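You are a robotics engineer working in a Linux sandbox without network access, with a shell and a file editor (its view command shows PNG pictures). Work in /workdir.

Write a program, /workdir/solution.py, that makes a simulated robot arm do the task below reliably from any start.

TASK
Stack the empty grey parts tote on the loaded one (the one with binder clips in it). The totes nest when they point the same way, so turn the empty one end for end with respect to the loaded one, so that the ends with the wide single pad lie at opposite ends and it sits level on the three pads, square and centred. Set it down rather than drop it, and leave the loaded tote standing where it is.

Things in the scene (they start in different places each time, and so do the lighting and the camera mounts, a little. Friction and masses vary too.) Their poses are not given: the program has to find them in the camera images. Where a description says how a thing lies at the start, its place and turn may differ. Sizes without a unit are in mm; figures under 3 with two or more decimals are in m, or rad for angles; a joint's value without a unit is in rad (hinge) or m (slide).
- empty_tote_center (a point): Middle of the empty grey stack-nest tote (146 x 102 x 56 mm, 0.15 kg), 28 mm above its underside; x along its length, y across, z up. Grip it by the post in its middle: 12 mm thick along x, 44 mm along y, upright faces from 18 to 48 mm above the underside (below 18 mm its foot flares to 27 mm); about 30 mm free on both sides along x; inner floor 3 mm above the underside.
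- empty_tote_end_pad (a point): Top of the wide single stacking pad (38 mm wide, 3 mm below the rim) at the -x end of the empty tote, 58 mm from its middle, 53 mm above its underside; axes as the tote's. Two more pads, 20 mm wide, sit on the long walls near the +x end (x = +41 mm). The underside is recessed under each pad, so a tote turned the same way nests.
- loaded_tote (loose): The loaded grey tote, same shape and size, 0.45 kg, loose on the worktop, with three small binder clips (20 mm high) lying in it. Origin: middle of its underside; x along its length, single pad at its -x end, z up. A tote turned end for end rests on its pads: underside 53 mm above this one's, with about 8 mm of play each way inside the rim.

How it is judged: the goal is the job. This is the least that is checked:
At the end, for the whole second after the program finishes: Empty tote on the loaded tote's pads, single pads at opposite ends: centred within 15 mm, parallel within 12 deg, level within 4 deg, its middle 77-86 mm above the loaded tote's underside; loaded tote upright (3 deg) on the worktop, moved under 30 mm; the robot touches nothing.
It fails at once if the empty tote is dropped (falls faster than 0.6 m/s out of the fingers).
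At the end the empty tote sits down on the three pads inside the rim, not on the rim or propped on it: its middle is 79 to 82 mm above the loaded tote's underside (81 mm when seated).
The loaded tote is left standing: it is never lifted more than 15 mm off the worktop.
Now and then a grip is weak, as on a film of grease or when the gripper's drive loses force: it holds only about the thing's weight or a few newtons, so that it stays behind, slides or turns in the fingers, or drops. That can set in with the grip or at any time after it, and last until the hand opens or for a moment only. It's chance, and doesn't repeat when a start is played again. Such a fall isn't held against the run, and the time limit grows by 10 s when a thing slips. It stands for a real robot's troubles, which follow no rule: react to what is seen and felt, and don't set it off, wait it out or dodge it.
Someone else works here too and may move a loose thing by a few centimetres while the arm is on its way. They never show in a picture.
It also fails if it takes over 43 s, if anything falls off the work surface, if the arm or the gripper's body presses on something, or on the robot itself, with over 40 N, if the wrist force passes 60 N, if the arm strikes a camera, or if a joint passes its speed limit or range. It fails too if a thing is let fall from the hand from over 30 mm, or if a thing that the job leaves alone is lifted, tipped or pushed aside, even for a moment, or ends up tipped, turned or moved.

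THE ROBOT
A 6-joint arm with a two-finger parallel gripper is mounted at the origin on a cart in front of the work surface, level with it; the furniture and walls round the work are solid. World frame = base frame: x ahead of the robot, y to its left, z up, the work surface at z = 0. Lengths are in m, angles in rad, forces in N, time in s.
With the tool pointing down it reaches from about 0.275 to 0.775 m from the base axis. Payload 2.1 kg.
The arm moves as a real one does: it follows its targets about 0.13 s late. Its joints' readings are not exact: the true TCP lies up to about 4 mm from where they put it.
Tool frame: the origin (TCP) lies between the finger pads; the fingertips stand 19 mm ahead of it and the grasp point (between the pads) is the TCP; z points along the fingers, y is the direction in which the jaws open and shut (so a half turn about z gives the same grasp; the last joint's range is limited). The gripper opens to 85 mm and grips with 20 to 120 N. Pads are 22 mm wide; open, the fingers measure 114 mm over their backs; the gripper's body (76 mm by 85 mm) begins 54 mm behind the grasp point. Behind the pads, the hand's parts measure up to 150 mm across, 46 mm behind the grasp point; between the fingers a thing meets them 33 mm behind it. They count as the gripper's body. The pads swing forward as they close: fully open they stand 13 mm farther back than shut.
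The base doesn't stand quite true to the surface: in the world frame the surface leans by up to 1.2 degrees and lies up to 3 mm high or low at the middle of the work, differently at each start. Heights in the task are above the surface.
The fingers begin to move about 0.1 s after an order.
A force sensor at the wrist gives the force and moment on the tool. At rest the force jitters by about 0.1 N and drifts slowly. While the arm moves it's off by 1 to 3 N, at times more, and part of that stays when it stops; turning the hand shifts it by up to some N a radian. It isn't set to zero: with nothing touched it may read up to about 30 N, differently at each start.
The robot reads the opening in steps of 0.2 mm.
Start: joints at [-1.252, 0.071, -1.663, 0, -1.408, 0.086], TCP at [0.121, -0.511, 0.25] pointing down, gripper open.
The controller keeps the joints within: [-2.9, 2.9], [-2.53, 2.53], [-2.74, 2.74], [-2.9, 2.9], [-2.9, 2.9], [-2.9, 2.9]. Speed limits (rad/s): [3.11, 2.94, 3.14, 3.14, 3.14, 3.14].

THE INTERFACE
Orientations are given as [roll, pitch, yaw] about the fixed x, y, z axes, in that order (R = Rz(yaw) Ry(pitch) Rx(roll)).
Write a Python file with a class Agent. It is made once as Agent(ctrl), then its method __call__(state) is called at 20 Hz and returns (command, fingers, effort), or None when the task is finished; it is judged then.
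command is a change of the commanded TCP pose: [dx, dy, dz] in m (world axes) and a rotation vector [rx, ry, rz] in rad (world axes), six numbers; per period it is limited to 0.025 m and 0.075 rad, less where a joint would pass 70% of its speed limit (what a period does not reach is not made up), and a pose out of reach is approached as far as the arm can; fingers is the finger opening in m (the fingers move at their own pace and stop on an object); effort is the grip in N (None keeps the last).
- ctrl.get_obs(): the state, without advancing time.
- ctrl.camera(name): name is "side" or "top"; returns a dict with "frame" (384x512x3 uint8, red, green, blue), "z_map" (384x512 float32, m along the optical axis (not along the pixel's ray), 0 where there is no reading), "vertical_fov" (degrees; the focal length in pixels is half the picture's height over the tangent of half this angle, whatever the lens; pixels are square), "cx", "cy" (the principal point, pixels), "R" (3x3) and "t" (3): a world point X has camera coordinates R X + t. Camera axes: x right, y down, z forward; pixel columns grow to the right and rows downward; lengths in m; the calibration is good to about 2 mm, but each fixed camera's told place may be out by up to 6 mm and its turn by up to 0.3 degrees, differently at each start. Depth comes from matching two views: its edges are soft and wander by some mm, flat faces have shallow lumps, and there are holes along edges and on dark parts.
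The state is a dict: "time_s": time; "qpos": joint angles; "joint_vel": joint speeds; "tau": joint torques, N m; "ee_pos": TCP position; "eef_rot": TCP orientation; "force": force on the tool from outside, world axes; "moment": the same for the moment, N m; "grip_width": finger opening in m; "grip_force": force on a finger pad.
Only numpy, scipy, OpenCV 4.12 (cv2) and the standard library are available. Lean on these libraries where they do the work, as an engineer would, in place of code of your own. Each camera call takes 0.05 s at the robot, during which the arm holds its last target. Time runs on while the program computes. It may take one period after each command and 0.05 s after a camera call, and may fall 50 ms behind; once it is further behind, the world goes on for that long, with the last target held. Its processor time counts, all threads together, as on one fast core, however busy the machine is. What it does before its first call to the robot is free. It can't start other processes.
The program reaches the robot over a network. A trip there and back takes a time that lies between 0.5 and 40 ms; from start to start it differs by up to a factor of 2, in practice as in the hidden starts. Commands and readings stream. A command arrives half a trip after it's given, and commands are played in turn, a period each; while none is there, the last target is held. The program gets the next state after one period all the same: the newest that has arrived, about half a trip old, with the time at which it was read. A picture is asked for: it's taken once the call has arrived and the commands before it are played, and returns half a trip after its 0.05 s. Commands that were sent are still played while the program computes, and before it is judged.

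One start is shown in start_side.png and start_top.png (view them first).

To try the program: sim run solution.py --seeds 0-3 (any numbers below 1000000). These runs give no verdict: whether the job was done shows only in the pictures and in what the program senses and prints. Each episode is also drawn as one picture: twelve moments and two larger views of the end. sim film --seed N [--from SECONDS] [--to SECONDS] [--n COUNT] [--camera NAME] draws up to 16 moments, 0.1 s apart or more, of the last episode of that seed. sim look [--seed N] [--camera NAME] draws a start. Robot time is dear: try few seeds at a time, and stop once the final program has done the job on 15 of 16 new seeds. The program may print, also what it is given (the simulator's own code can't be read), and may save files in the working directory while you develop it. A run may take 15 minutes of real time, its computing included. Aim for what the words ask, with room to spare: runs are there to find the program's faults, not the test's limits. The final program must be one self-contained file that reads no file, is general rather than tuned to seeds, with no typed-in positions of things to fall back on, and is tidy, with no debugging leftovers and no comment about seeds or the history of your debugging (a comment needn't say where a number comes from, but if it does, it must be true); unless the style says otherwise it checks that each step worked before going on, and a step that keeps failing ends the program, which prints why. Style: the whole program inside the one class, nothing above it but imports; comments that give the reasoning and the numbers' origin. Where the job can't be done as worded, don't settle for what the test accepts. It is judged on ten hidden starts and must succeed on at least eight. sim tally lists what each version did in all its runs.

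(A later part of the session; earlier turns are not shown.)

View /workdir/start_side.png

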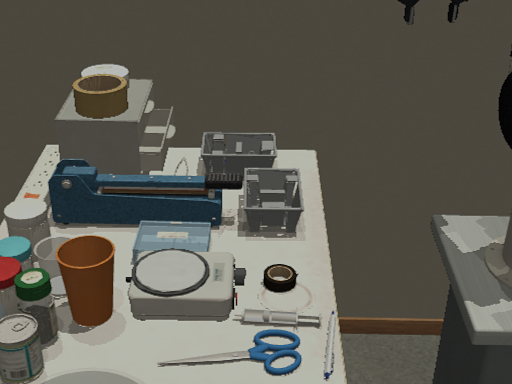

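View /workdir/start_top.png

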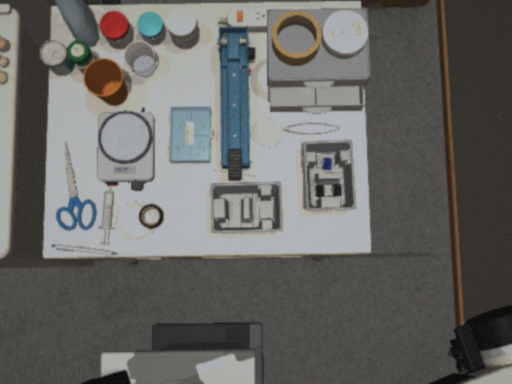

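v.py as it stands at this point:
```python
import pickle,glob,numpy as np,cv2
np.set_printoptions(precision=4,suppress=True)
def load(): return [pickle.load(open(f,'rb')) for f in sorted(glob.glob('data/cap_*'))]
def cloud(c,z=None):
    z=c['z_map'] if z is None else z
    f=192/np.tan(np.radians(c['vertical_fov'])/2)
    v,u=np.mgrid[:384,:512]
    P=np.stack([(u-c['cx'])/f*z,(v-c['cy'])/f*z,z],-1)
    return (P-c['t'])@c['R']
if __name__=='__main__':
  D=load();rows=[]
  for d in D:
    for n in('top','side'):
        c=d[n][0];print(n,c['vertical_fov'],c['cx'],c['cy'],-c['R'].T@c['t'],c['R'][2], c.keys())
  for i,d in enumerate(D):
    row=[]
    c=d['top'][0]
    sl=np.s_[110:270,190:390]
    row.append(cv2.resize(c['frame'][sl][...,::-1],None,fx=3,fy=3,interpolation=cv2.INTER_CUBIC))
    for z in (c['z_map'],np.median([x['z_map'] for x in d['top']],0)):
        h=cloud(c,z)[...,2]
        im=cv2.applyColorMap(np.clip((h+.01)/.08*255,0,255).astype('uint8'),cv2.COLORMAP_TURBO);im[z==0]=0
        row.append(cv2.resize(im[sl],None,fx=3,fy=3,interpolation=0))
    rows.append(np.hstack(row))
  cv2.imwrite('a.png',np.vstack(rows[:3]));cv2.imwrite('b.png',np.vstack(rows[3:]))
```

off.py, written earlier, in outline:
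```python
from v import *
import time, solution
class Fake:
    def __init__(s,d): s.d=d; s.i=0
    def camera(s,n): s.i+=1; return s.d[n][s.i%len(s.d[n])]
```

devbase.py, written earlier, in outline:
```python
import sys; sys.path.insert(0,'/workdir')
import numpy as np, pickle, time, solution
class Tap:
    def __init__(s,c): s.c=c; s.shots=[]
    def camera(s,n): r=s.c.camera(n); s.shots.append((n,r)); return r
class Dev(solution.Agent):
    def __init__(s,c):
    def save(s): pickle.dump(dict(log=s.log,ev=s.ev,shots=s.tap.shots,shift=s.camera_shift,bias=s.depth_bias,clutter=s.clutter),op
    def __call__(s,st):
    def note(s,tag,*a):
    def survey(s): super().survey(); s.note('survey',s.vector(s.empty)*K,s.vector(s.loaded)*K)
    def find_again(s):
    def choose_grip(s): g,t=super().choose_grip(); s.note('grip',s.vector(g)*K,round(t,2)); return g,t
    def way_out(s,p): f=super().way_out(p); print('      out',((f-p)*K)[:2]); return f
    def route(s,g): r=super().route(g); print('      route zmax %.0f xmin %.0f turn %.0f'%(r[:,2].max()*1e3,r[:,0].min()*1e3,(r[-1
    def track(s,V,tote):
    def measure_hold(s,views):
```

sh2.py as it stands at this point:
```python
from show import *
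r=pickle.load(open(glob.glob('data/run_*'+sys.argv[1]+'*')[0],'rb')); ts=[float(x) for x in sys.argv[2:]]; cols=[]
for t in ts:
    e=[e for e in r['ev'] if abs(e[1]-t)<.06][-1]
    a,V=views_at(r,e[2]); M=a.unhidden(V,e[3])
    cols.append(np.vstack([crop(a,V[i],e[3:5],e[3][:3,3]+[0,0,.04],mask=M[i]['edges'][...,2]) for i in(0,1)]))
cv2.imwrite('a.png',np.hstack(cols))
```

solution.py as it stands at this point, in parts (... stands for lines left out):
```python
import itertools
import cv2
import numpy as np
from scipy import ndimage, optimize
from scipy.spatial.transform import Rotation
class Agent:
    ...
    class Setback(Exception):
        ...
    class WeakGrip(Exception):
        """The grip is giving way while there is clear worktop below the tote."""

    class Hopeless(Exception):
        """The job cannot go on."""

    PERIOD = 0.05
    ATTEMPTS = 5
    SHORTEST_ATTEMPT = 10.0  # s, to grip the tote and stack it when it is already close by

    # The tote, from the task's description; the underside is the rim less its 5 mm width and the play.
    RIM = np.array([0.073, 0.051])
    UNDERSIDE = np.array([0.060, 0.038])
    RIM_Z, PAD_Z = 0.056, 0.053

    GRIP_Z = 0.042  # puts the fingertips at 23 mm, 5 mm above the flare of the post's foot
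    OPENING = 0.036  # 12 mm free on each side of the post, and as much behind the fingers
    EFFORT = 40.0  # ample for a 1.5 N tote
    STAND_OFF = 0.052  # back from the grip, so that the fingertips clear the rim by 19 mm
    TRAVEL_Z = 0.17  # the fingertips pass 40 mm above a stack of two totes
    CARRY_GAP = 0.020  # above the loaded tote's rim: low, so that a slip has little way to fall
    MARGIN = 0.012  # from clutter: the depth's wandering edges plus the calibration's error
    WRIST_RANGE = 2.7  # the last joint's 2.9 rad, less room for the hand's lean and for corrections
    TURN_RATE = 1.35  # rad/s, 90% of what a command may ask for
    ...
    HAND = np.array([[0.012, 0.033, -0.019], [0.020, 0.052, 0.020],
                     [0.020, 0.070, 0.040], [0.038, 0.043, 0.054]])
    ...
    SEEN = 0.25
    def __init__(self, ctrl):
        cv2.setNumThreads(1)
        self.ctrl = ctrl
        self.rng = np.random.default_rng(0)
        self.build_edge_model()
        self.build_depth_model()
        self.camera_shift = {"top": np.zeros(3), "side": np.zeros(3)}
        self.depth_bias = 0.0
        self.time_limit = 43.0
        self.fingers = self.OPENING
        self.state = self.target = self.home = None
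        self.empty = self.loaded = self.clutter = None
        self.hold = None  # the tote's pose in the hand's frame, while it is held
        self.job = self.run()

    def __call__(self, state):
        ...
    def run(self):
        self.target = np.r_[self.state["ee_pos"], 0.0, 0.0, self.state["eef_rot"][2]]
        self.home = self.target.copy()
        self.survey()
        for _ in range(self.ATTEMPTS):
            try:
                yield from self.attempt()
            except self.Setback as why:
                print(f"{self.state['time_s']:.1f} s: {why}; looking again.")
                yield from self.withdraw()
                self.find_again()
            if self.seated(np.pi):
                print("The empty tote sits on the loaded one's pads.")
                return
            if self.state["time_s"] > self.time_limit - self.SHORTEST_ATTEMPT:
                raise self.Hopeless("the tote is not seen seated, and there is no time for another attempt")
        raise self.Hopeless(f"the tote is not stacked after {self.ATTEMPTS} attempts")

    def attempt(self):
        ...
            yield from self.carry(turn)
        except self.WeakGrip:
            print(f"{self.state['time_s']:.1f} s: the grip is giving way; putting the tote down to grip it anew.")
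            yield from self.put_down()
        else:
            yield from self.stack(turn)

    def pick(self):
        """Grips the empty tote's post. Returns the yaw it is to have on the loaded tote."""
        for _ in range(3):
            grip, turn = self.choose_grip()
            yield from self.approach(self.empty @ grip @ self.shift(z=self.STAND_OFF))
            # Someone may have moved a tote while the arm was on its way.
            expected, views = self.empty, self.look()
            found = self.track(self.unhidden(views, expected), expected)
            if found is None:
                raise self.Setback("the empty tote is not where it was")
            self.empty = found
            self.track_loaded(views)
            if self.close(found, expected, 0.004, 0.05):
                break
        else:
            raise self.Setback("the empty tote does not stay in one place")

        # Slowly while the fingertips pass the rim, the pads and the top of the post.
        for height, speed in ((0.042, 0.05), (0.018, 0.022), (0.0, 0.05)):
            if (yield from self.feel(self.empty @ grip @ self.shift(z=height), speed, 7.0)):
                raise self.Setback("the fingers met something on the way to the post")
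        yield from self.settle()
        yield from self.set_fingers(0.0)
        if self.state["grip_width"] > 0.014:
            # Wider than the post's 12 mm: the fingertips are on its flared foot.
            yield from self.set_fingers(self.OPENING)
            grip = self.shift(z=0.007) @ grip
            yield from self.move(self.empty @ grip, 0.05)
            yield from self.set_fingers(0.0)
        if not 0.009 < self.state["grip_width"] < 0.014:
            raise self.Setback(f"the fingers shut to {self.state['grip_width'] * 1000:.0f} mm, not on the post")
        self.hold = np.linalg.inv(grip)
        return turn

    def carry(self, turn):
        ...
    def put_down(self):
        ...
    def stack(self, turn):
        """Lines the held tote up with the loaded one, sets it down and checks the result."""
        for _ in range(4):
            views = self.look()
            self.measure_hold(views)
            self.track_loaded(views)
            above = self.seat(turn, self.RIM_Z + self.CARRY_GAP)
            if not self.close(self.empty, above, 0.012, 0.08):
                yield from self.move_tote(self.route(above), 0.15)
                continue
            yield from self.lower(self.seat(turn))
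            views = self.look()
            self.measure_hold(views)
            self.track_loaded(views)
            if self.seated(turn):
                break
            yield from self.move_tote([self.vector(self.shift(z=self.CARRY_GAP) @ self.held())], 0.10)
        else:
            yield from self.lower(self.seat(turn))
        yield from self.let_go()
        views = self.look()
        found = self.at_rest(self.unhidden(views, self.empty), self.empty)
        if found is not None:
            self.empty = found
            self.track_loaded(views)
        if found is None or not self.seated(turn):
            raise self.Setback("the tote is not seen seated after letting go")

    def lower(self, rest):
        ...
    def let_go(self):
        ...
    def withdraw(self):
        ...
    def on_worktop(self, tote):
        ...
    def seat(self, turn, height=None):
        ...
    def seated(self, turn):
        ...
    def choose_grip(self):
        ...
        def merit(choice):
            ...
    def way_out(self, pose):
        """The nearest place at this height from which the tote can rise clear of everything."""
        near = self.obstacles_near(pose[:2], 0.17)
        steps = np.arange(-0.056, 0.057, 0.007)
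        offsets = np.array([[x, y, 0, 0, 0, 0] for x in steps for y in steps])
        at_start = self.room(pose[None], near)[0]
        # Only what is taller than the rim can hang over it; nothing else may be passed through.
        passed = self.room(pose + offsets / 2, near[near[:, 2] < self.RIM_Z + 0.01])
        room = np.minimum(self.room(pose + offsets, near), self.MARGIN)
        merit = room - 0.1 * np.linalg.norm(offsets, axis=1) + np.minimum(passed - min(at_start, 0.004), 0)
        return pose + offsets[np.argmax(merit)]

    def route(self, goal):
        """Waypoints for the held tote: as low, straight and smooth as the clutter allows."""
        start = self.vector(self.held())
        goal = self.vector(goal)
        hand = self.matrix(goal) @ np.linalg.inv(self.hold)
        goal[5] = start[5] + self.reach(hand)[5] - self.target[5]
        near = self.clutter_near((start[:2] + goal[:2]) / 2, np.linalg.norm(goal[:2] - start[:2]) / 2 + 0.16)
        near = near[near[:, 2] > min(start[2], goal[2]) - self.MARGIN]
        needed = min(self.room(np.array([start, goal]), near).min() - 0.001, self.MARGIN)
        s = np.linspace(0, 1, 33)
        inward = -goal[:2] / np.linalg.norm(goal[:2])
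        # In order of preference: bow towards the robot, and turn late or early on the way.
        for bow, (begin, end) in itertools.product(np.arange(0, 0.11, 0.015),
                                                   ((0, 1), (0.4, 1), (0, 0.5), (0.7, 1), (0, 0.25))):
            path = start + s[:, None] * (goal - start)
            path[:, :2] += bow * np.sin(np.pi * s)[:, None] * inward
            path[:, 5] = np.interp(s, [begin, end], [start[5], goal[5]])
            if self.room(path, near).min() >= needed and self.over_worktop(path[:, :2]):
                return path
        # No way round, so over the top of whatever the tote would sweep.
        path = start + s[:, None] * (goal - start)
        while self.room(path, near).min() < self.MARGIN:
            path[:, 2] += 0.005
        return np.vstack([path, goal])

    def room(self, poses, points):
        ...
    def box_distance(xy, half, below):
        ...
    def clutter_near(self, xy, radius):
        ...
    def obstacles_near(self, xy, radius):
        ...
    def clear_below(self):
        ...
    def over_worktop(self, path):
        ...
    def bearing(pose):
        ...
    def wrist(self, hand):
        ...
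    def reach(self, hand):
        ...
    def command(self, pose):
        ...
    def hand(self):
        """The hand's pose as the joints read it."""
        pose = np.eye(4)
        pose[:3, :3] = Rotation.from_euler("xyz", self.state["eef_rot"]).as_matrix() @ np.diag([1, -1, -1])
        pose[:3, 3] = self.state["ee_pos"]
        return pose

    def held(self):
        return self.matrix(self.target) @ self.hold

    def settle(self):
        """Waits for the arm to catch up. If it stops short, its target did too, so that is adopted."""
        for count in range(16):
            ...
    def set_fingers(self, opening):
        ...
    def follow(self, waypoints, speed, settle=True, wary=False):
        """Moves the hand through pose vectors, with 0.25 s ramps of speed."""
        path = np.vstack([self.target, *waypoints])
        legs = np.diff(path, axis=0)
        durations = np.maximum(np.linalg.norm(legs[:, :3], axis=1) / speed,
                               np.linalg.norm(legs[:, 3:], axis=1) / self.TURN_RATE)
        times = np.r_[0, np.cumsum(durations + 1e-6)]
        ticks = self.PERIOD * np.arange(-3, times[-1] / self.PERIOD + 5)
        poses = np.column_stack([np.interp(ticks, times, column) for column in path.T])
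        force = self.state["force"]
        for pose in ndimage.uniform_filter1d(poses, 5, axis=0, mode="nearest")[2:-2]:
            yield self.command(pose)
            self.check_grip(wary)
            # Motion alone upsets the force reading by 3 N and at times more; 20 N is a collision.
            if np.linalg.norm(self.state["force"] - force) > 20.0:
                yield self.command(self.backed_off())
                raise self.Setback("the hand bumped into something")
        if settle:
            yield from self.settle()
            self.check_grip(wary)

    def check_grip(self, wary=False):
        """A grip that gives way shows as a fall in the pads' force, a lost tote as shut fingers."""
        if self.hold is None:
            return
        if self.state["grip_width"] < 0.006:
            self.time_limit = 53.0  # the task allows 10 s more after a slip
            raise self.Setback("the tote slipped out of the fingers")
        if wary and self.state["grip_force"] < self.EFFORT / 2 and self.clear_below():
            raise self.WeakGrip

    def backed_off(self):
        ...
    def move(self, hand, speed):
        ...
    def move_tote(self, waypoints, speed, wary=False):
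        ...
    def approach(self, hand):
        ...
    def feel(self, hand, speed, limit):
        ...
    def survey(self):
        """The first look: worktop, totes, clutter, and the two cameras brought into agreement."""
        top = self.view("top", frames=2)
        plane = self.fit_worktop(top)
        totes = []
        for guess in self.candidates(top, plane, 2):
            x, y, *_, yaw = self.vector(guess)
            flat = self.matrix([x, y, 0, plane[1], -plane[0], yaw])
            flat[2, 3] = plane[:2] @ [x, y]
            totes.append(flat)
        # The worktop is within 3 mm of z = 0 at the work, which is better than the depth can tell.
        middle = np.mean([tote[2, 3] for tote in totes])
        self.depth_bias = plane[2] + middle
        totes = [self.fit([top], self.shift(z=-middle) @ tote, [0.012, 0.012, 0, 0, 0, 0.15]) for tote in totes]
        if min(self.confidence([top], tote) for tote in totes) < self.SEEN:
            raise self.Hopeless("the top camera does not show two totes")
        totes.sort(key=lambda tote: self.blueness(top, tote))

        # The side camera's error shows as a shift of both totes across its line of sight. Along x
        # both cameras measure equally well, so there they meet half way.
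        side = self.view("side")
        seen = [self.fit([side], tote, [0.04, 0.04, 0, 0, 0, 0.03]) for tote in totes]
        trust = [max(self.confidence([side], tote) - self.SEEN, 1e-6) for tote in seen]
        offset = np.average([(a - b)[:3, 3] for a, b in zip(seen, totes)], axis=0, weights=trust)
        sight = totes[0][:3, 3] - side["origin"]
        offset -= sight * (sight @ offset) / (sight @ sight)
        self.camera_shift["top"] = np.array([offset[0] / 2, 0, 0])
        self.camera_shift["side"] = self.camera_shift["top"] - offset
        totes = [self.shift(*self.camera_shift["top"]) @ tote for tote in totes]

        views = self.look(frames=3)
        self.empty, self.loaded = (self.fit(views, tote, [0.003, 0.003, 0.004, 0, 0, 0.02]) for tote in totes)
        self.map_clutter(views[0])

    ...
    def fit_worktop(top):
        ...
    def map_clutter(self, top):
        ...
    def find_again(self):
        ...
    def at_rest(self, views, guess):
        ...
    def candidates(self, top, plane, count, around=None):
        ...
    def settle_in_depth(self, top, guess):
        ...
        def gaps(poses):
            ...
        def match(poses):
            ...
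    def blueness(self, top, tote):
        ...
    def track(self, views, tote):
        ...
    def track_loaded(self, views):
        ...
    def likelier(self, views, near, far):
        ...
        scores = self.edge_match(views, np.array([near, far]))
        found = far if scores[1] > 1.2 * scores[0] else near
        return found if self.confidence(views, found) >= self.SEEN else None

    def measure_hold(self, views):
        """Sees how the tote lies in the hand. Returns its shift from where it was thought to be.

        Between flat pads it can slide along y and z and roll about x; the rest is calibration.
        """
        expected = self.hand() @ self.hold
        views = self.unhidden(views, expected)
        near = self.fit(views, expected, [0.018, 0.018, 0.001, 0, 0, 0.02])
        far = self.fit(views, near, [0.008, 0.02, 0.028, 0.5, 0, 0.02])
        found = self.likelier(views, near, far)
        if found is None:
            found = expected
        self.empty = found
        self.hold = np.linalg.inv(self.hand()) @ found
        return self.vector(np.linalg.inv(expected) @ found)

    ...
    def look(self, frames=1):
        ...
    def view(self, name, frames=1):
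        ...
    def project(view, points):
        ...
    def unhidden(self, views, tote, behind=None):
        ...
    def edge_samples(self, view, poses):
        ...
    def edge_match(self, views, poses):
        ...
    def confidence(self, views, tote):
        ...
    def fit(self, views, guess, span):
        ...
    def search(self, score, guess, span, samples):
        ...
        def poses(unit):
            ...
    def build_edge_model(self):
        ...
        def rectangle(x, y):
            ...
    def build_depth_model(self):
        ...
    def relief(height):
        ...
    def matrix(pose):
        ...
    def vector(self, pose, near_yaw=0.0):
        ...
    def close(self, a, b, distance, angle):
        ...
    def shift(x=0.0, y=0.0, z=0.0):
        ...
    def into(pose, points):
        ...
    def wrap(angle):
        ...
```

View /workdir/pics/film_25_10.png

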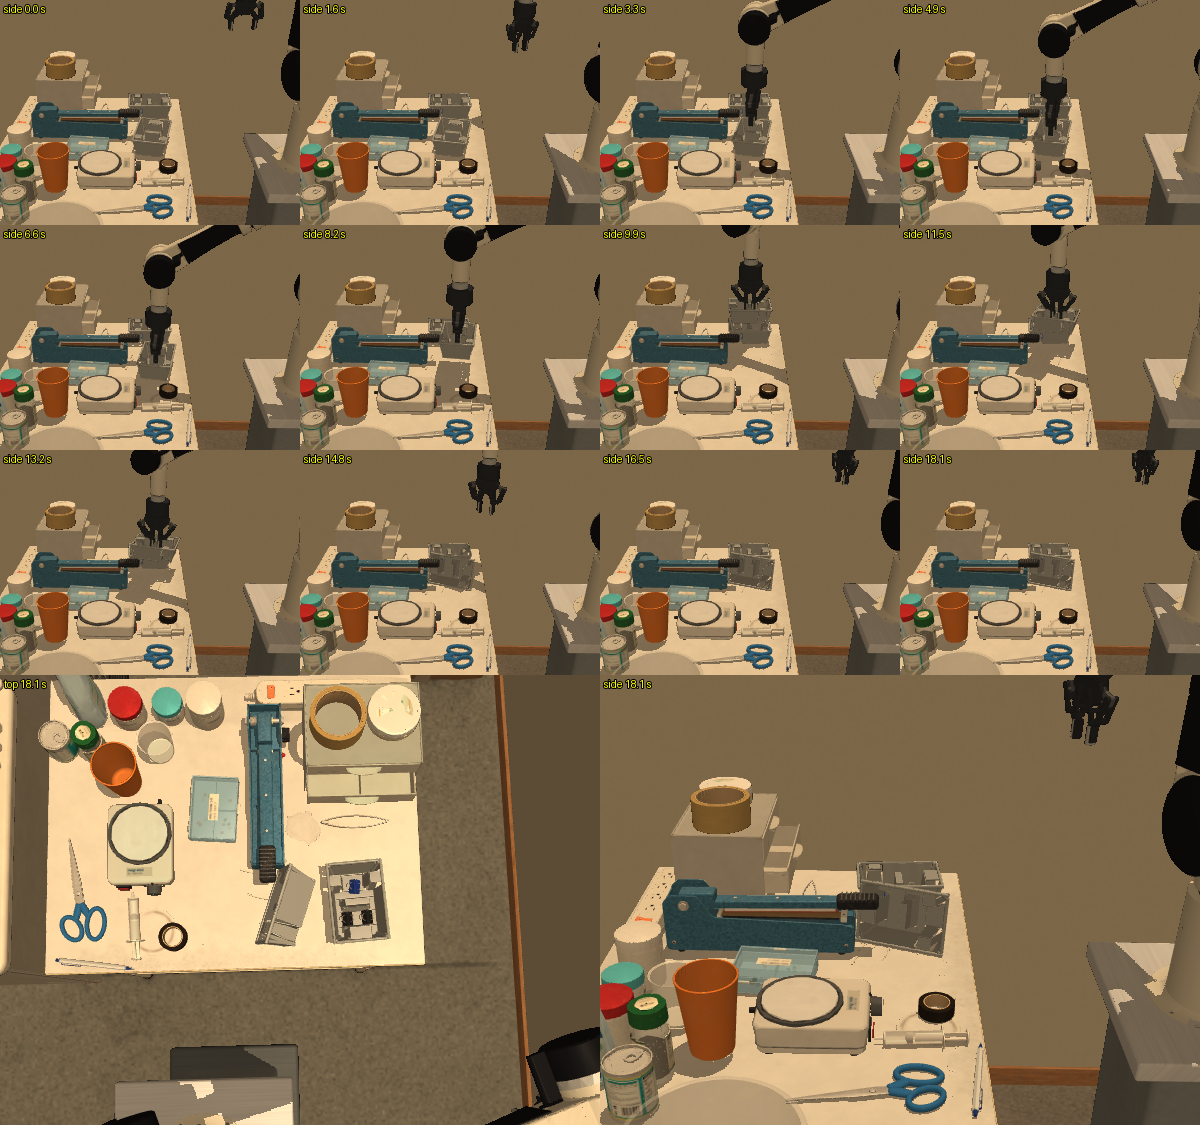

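```bash
cd /workdir; cat > audit.py <<'E'
from v import *
import sys,os
fs=sorted(glob.glob('data/run_*'),key=os.path.getmtime)[-int(sys.argv[1]):]; ims=[]
for f in fs:
    r=pickle.load(open(f,'rb')); L=r['log']; t=np.array([l[0]['time_s'] for l in L]); F=np.array([l[0]['force'] for l in L]); w=np.array([l[0]['grip_width'] for l in L]); z=np.array([l[0]['ee_pos'][2] for l in L]); gf=np.array([l[0]['grip_force'] for l in L])
    from scipy.ndimage import median_filter
    d=F-median_filter(F,(41,1),mode='nearest'); m=np.linalg.norm(d,axis=1); ev=[];last=-9
    for i in np.where(m>5)[0]:
        if t[i]-last>.6: j=i+m[i:i+10].argmax(); ev.append('t%.1f z%.0f w%.0f F%s'%(t[j],z[j]*1e3,w[j]*1e3,d[j].round().astype(int)))
        last=t[i]
    print(f[-10:-4],'q6max %.2f'%max(abs(l[0]['qpos'][5]) for l in L),ev)
    S=[c for n,c in r['shots'] if n=='side']; a,b=S[0]['frame'],S[-1]['frame']
    g=lambda x:cv2.cvtColor(x,cv2.COLOR_RGB2GRAY)
    im=np.dstack([g(a),g(a),g(b)])[90:384,40:370].copy(); cv2.putText(im,f[-10:-4],(5,15),0,.5,(0,255,0),1); ims.append(im)
while len(ims)%6: ims.append(ims[0]*0)
cv2.imwrite('a.png',np.vstack([np.hstack(ims[i:i+6]) for i in range(0,len(ims),6)]))
E
python3 audit.py 18
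```

View /workdir/a.png

```text
440182 q6max 1.98 ['t6.7 z46 w12 F[ 2 -3  4]', 't12.5 z96 w11 F[-2  1 12]']
491876 q6max 0.74 ['t6.4 z41 w12 F[ 2 -4  5]', 't13.2 z94 w11 F[-2  0  8]']
696528 q6max 0.93 ['t11.7 z92 w11 F[-2  0  8]']
495404 q6max 1.71 ['t14.9 z94 w11 F[0 1 9]']
477704 q6max 1.83 ['t12.0 z100 w11 F[-1  0 11]', 't25.0 z95 w11 F[-2  1 12]']
502767 q6max 2.19 ['t18.6 z99 w11 F[-4  0 15]', 't28.3 z94 w12 F[-1  2 11]', 't32.5 z94 w11 F[-2  1 14]', 't38.5 z94 w11 F[-2  1 11]']
142189 q6max 2.58 ['t14.2 z96 w11 F[-2  1 13]']
256215 q6max 2.41 ['t7.0 z40 w12 F[-1 -1  6]', 't15.1 z96 w11 F[-1  1 11]']
230919 q6max 2.30 ['t22.8 z94 w11 F[-1  1 11]']
731614 q6max 2.56 ['t12.5 z95 w11 F[-3  1 15]']
390067 q6max 1.35 ['t12.5 z96 w11 F[-2  2 13]']
978248 q6max 1.95 ['t20.1 z198 w36 F[-4  1 -4]', 't32.9 z96 w11 F[-2  3 16]']
469051 q6max 0.80 ['t6.7 z42 w12 F[ 0 -4  6]', 't12.9 z94 w11 F[-1  2 13]']
723358 q6max 2.42 ['t13.8 z98 w11 F[-4  2 16]']
701015 q6max 2.09 ['t13.0 z98 w11 F[ 0  2 13]']
195325 q6max 1.82 ['t5.7 z45 w12 F[2 5 5]', 't12.4 z97 w11 F[-1  2 11]', 't21.4 z95 w12 F[-4  2  4]', 't25.7 z92 w11 F[-2  2 12]']
714167 q6max 1.42 ['t13.9 z95 w11 F[-3  1 15]', 't27.0 z92 w11 F[-1  1 12]']
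706036 q6max 1.15 ['t12.8 z97 w11 F[-1  2 13]', 't21.6 z92 w20 F[-1 -6  2]', 't26.3 z93 w11 F[-1  2 13]']
```

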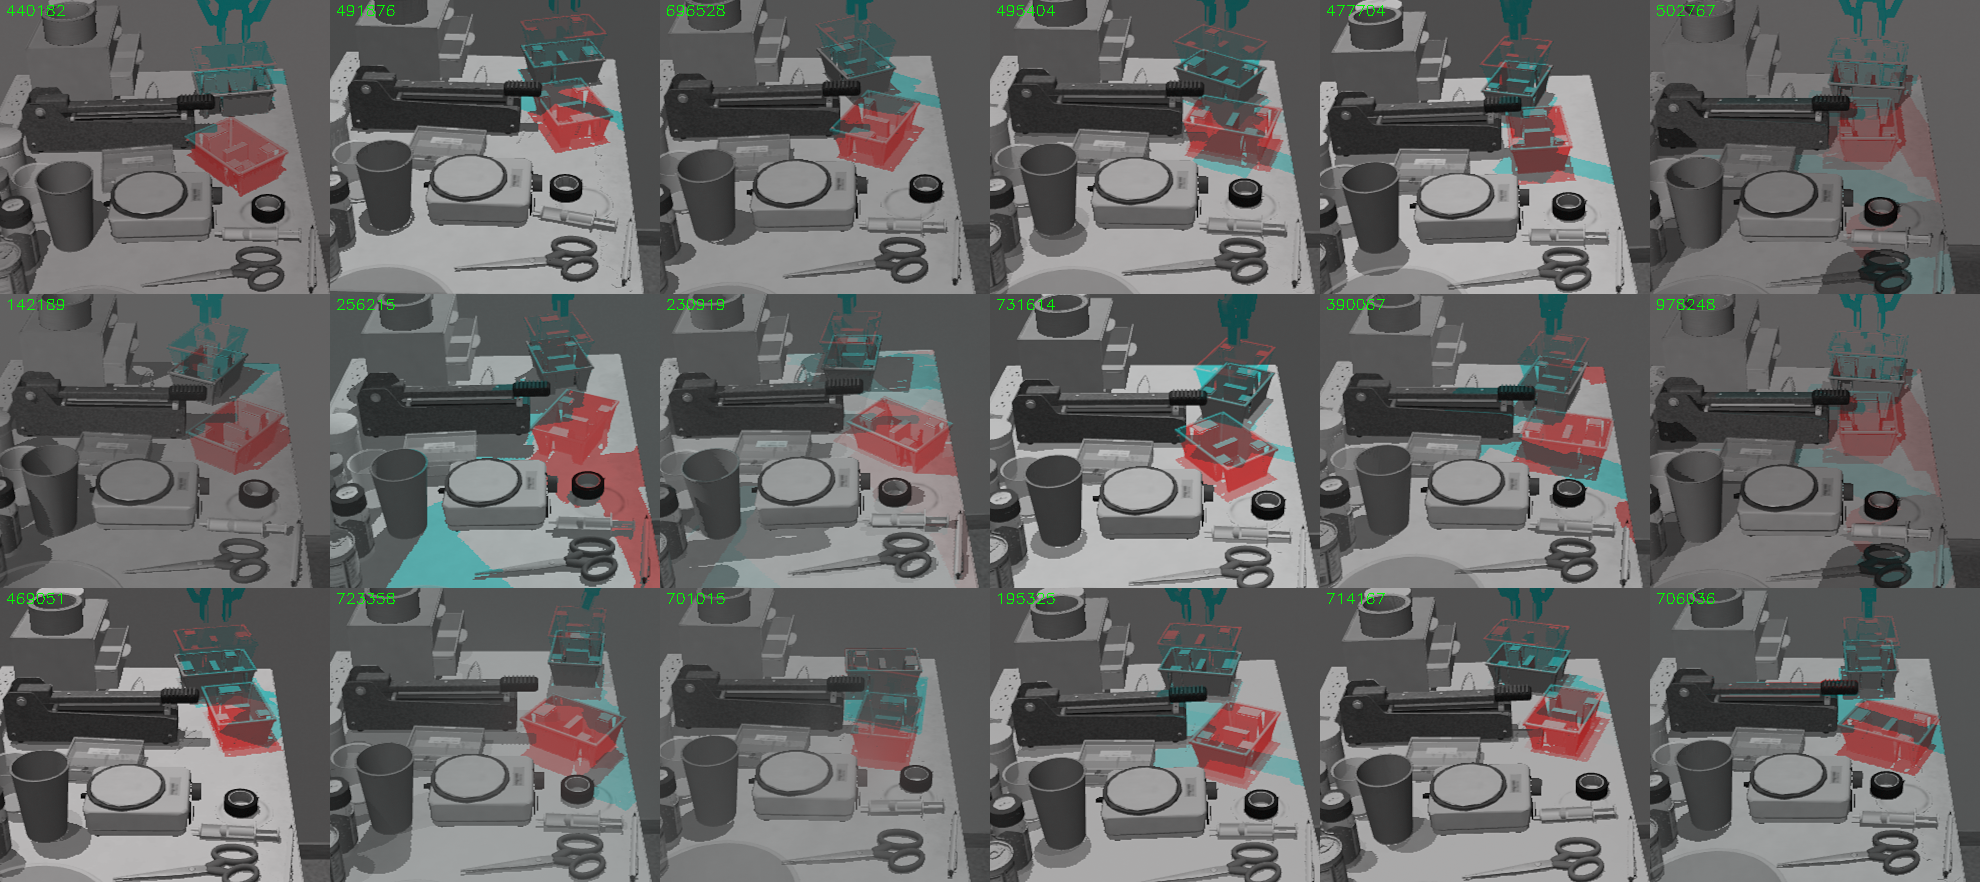

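```bash
cd /workdir; python3 - <<'E'
s=open('solution.py').read()
def rep(a,b,n=1):
    global s
    assert s.count(a)==1,(s.count(a),a)
    s=s.replace(a,b)
a=s.index('        for _ in range(self.ATTEMPTS):'); b=s.index('    def pick(self)')
s=s[:a]+'''        lost = False
        for _ in range(self.ATTEMPTS):
            try:
                if lost:
                    yield from self.withdraw()
                    self.find_again()
                    lost = False
                if not self.seated(np.pi):
                    yield from self.attempt()
                if self.seated(np.pi):
                    print("The empty tote sits on the loaded one's pads.")
                    return
            except self.Setback as why:
                print(f"{self.state['time_s']:.1f} s: {why}; looking again.")
                lost = True
        raise self.Hopeless(f"the tote is not stacked after {self.ATTEMPTS} attempts")

    def attempt(self):
        if self.state["time_s"] > self.time_limit - self.SHORTEST_ATTEMPT:
            raise self.Hopeless("the tote is not seen seated, and there is no time for another attempt")
        turn = yield from self.pick()
        try:
            yield from self.carry(turn)
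        except self.WeakGrip:
            print(f"{self.state['time_s']:.1f} s: the grip is giving way; putting the tote down to grip it anew.")
            self.time_limit = self.LIMIT_AFTER_SLIP
            yield from self.put_down()
        else:
            yield from self.stack(turn)

'''+s[b:]
rep("    ATTEMPTS = 5\n","    ATTEMPTS = 6\n    TIME_LIMIT, LIMIT_AFTER_SLIP = 43.0, 53.0\n")
rep("self.time_limit = 43.0","self.time_limit = self.TIME_LIMIT")
rep("self.time_limit = 53.0  # the task allows 10 s more after a slip","self.time_limit = self.LIMIT_AFTER_SLIP")
rep("        self.depth_bias = 0.0\n","        self.depth_bias = 0.0\n        self.hand_error = np.zeros(3)  # from where the joints put the hand to where the cameras see it\n")
rep('pose[:3, 3] = self.state["ee_pos"]','pose[:3, 3] = self.state["ee_pos"] + self.hand_error')
rep('''    def held(self):''','''    def relocate_hand(self, along_jaws):
        """Takes in that the hand is this much farther along its y than was thought."""
        shift = along_jaws * self.hand()[:3, 1]
        self.hand_error += shift
        self.target[:3] += shift

    def held(self):''')
rep('''        self.empty = found
        self.hold = np.linalg.inv(self.hand()) @ found
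''','''        self.empty = found
        post = found @ self.shift(z=self.GRIP_Z)
        self.relocate_hand(self.into(self.hand(), post[:3, 3])[1])
        self.hold = np.linalg.inv(self.hand()) @ found
''')
rep("Between flat pads it can slide along y and z and roll about x; the rest is calibration.","Between flat pads it can slide along its y and z and roll about its x. The jaws centre the\n        post, so an offset along them is the calibration's error.")
rep("[0.018, 0.018, 0.001, 0, 0, 0.02]","[0.020, 0.026, 0.001, 0, 0, 0.02]")
rep('''        for height, speed in ((0.042, 0.05), (0.018, 0.022), (0.0, 0.05)):
            if (yield from self.feel(self.empty @ grip @ self.shift(z=height), speed, 7.0)):
''','''        moment = self.state["moment"]
        for height, speed in ((0.042, 0.05), (0.018, 0.022), (0.0, 0.05)):
            if (yield from self.feel(self.empty @ grip @ self.shift(z=height), speed, 7.0)):
                # Most likely a finger stands on the post, and the moment tells which: the hand is
                # then over 12 mm off, to the side of the other finger.
                self.relocate_hand(-0.009 * np.sign((self.state["moment"] - moment) @ self.hand()[:3, 0]))
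''')
rep('''            # Motion alone upsets the force reading by 3 N and at times more; 20 N is a collision.
''','''            # Moving and turning upset the force reading by some N; a sudden 20 N is a collision.
            force = 0.95 * force + 0.05 * self.state["force"]
''')
rep('''        at_start = self.room(pose[None], near)[0]
        # Only what is taller than the rim can hang over it; nothing else may be passed through.
        passed = self.room(pose + offsets / 2, near[near[:, 2] < self.RIM_Z + 0.01])
''','''        # Only what is taller than the rim can hang over it; nothing else may be passed through.
        low = near[near[:, 2] < self.RIM_Z + 0.01]
        at_start, passed = self.room(pose[None], low)[0], self.room(pose + offsets / 2, low)
''')
rep('''        needed = min(self.room(np.array([start, goal]), near).min() - 0.001, self.MARGIN)
        s = np.linspace(0, 1, 33)
''','''        s = np.linspace(0, 1, 33)
        # Close to the two ends, no more room can be asked for than they have themselves.
        first, last = self.room(np.array([start, goal]), near) - 0.001
        possible = np.minimum(first + 0.03 * s, last + 0.03 * (1 - s))
''')
rep('''            if self.room(path, near).min() >= needed and self.over_worktop(path[:, :2]):
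''','''            # The grip is a few mm off along the post, which a half turn doubles.
            needed = np.minimum(self.MARGIN + 0.003 * (1 - np.cos(path[:, 5] - start[5])), possible)
            if self.over_worktop(path[:, :2]) and np.all(self.room(path, near) >= needed):
''')
rep("self.candidates(top, plane, 2)","self.candidates(top, plane, 4)")
rep('''        middle = np.mean([tote[2, 3] for tote in totes])''','''        middle = np.mean([tote[2, 3] for tote in totes[:2]])''')
rep('''        if min(self.confidence([top], tote) for tote in totes) < self.SEEN:
''','''        totes = sorted(totes, key=lambda tote: -self.confidence([top], tote))[:2]
        if self.confidence([top], totes[1]) < self.SEEN:
''')
open('solution.py','w').write(s)
E
cat > t3.py <<'E'
from off import *
rng=np.random.default_rng(0); R=[]
for f in sorted(glob.glob('data/run_*')):
    r=pickle.load(open(f,'rb')); a=solution.Agent(Fake({k:[c for n,c in r['shots'][:7] if n==k] for k in('top','side')})); a.state=r['log'][0][0]
    top=a.view('top'); pl=a.fit_worktop(top); C=a.candidates(top,pl,4); D=[]
    for c in C[:2]: D.append([round(a.settle_in_depth(top,c@a.matrix([0,0,0,0,0,y]))[1],2) for y in (0,np.pi)])
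    a.survey(); ok=a.close(a.empty,r['ev'][0][3],.003,.03) and a.close(a.loaded,r['ev'][0][4],.003,.03)
    L=a.loaded; out=[]
    for k in range(6):
        a.loaded=L@a.matrix([0,0,0,0,0,rng.uniform(-3,3)]); g,turn=a.choose_grip(); a.hold=np.linalg.inv(g)
        fr=a.way_out(a.vector(a.empty)+[0,0,.006,0,0,0]); fr[2]=L[2,3]+.076; a.target=a.reach(a.matrix(fr)@g); t=time.process_time(); p=a.route(a.seat(turn,.076)); out.append('%.0f/%.0f%s'%(p[:,2].max()*1e3,p[:,0].min()*1e3,'' if turn==np.pi else 'x')); R.append(time.process_time()-t)
    print(f[-10:-4],ok,np.array(D).ravel(),'blue %.2f %.2f'%(a.blueness(top,a.empty),a.blueness(top,L)),*out)
print(max(R))
E
OMP_NUM_THREADS=1 python3 t3.py
cat > stage2.py <<'E'
import sys; sys.path.insert(0,'/workdir')
from devbase import *
class Agent(Dev):
    first=True; weak=False
    def choose_grip(s):
        g,t=super().choose_grip()
        if s.first:
            s.first=False; d=0.016*s.empty[:3,0]*np.sign(s.empty[1,3]+.07); s.hand_error+=d; s.target[:3]+=d
        print('      hand_error',s.hand_error*1e3); return g,t
    def route(s,g):
        r=super().route(g)
        if not s.weak: s.weak=True; s.fake=s.state['time_s']+.45
        return r
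    fake=1e9
    def __call__(s,st):
        if s.hold is None and st['time_s']>s.fake: s.fake=1e9
        if st['time_s']>s.fake: st=dict(st,grip_force=8.)
        return super().__call__(st)
E
sim run stage2.py --seeds 32,35 | grep -v -E "loade "
```

```text
440182 True [0.72 0.55 0.73 0.55] blue 0.04 0.75 74/413 74/413 74/413 74/413 74/413 74/400
491876 True [0.71 0.55 0.69 0.54] blue 0.02 0.68 76/422 76/422 76/422 76/422 76/422 76/422
512746 True [0.73 0.58 0.71 0.57] blue 0.04 0.72 75/424 75/424 75/428x 75/424 75/424 75/428
477704 True [0.75 0.58 0.62 0.49] blue 0.03 0.51 76/433 76/433x 76/431 76/433 76/431 76/431
495404 True [0.73 0.58 0.69 0.54] blue 0.03 0.76 76/391 76/402 76/402 76/402 76/391 76/391
502767 True [0.71 0.55 0.68 0.49] blue 0.03 0.72 76/437x 76/437 76/437 76/437x 76/437 76/437
696528 True [0.7  0.54 0.73 0.54] blue 0.05 0.46 74/438 74/404x 74/404x 74/404 74/428 74/391
978248 True [0.71 0.55 0.68 0.49] blue 0.03 0.72 76/437 76/437 76/437 76/437 76/437 76/437
142189 True [0.69 0.55 0.69 0.55] blue 0.03 0.68 77/439 77/403 77/403 77/439 77/403 77/427
230919 True [0.74 0.54 0.71 0.58] blue 0.02 0.40 77/401 77/401 77/401 77/401 77/401 77/413
256215 True [0.71 0.56 0.72 0.54] blue 0.04 0.34 77/407x 77/439 77/439 77/407 77/439 77/407
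731614 True [0.71 0.56 0.69 0.55] blue 0.04 0.67 77/412 77/412 77/412 77/412 77/412 77/412
390067 True [0.75 0.57 0.74 0.56] blue 0.04 0.70 77/409 77/409 77/409 77/409 77/409 77/409
469051 True [0.7  0.52 0.67 0.54] blue 0.02 0.63 75/428 75/428 75/428 75/428 75/428 75/428
723358 True [0.72 0.55 0.72 0.53] blue 0.02 0.75 76/411 76/400 76/400 76/400 76/400 76/400
701015 True [0.72 0.56 0.71 0.54] blue 0.02 0.60 76/423 76/423 76/423 76/423 76/423 76/423
195325 True [0.72 0.51 0.69 0.54] blue 0.03 0.45 75/392 75/392 75/392 75/392 75/429 75/392
714167 True [0.7  0.53 0.7  0.55] blue 0.01 0.71 74/421 74/422 74/412x 74/412 74/412 74/422
706036 True [0.73 0.54 0.66 0.52] blue 0.03 0.67 74/429 74/417 74/405 74/429 74/405 74/429
0.17900872799999945
seed 32: ran (34.05 s, 4.15 s of it while the program computed)
  peaks (forces smoothed over 0.04 s; joint_speed as a share of its limit): {'wrist_N': 32.15, 'joint_speed': 0.32}
  printed:
    /workdir/data/run_2683237787.pkl
      0.0 survey [ 443.1  -31.8    0.5    0.1   -0.6 -163.2] [ 520.7 -300.4   -1.1    0.1   -0.6  -77.2]
          seated False [279.1  16.4 -51.1  -0.    0.   94.1]
      0.0 grip [ 0.  0. 42. -0.  0. 90.] 3.14
          hand_error [-15.3  -4.6  -0.2]
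      3.2 empty [0. 0. 0.] conf 0.54
    4.9 s: the fingers met something on the way to the post; looking again.
      7.7 again [ 443.8  -31.7    0.7    0.1   -0.6 -163.2] [ 520.7 -300.4   -1.1    0.1   -0.6  -77.2]
          seated False [279.   15.7 -51.   -0.    0.   94. ]
      7.7 grip [ 0.  0. 42. -0.  0. 90.] 3.14
          hand_error [-6.7 -2.  -0.1]
     11.4 empty [-0. -0.  0.] conf 0.53
          out [ 0. -0.]
     15.5 hold [-12.   -0.3  -0.9   0.    0.   -0.1] conf 0.49 w 11.1 f 43 q6 1.31
          route zmax 75 xmin 407 turn -94
    16.2 s: the grip is giving way; putting the tote down to grip it anew.
     16.5 hold [ 0.3  0.4 -0.2 -0.   0.  -0.3] conf 0.48 w 11.1 f 8 q6 1.32
          seated False [279.1   4.9 -53.   -0.    0.   92.9]
          seated False [279.1   4.9 -53.   -0.    0.   92.9]
     20.8 grip [ 0.  0. 42. -0.  0. 90.] 3.14
          hand_error [4.6 1.4 0.1]
     21.3 empty [-0.2  1.6  0.3] conf 0.51
          out [ 0. -0.]
     25.4 hold [-0.  -1.8  1.  -0.   0.  -0.4] conf 0.48 w 11.3 f 42 q6 1.32
          route zmax 76 xmin 406 turn -93
     28.0 hold [ 5.9  8.9 -1.   0.  -0.   0.2] conf 0.49 w 11.3 f 42 q6 2.45
     30.6 hold [ 1.4 -0.5  0.4 -0.   0.  -0.1] conf 0.45 w 11.3 f 44 q6 2.45
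          seated True [ 1.2 -0.5  0.6  0.  -0.  -0.1]
          seated True [ 0.7 -0.8  0.5 -0.   0.  -0.3]
          seated True [ 0.7 -0.8  0.5 -0.   0.  -0.3]
    The empty tote sits on the loaded one's pads.
      FINAL [ 0.7 -0.8 53.5 -0.   0.  -0.3]
seed 35: ran (37.89 s, 4.6 s of it while the program computed)
  peaks (forces smoothed over 0.04 s; joint_speed as a share of its limit): {'wrist_N': 39.44, 'joint_speed': 0.42}; upsets: ['empty_tote was moved 22 mm at 2.0 s']
  printed:
    /workdir/data/run_2683264155.pkl
      0.0 survey [ 442.  -108.9    1.4    0.6    0.3 -104.5] [ 452.9 -297.7   -0.5    0.6    0.3 -110. ]
          seated False [ 173.7   74.8  -53.4   -0.    -0.  -174.5]
      0.0 grip [ 0.  0. 42. -0.  0. 90.] -1.57
          hand_error [ 4.  15.5  0.2]
      3.0 empty [20.5  8.8 -0.1] conf 0.47
      3.0 grip [ 0.  0. 42. -0.  0. 90.] -1.57
          hand_error [ 4.  15.5  0.2]
      4.4 empty [-0.   0.  -0.1] conf 0.50
    6.2 s: the fingers met something on the way to the post; looking again.
      8.7 again [ 445.7 -130.8    1.2    0.6    0.3 -104.6] [ 452.9 -297.7   -0.5    0.6    0.3 -110. ]
          seated False [ 154.4   63.9  -53.3   -0.     0.  -174.6]
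      8.7 grip [ 0.  0. 42. -0.  0. 90.] -1.57
          hand_error [1.7 6.8 0.1]
     12.2 empty [ 0.1 -0.   0. ] conf 0.49
          out [-14.   7.]
     16.6 hold [ 8.2  0.3  0.7 -0.   0.  -0.1] conf 0.47 w 11.1 f 43 q6 0.05
          route zmax 76 xmin 427 turn -95
     19.0 hold [ 1.2  1.4  1.   0.  -0.  -0.5] conf 0.41 w 11.1 f 8 q6 1.41
     21.2 hold [ 0.4 -0.1  0.8 -0.  -0.   0.2] conf 0.43 w 11.1 f 8 q6 1.41
          seated True [ 0.3 -0.1  2.2  0.   0.   0.2]
          seated True [-0.5 -0.   0.3  0.   0.   0.2]
          seated False [ 0.  -0.5  3.3 -0.   0.  90.2]
          seated False [ 0.  -0.5  3.3 -0.   0.  90.2]
     22.9 grip [  0.   0.  42.  -0.   0. -90.] 3.14
          hand_error [-1.9 -0.6  0. ]
     26.3 empty [0. 0. 0.] conf 0.42
     29.7 hold [-0.1  0.1  1.   0.  -0.   0.4] conf 0.41 w 11.1 f 43 q6 -1.73
          route zmax 77 xmin 453 turn -91
     31.9 hold [ 0.2 -1.3 -0.9 -0.  -0.  -0.6] conf 0.41 w 11.1 f 43 q6 -0.15
     34.3 hold [-1.8 -1.  -0.9 -0.  -0.  -0.4] conf 0.43 w 11.1 f 44 q6 -0.16
          seated True [-1.9 -1.1 -0.4  0.   0.  -0.4]
          seated True [-1.8 -1.1 -0.2 -0.   0.  -0.3]
          seated True [-1.8 -1.1 -0.2 -0.   0.  -0.3]
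    The empty tote sits on the loaded one's pads.
      FINAL [-1.8 -1.1 52.8 -0.   0.  -0.3]
seed 32 drawn, picture: /workdir/pics/film_30_32.png
seed 35 drawn, picture: /workdir/pics/film_30_35.png
2 run
```

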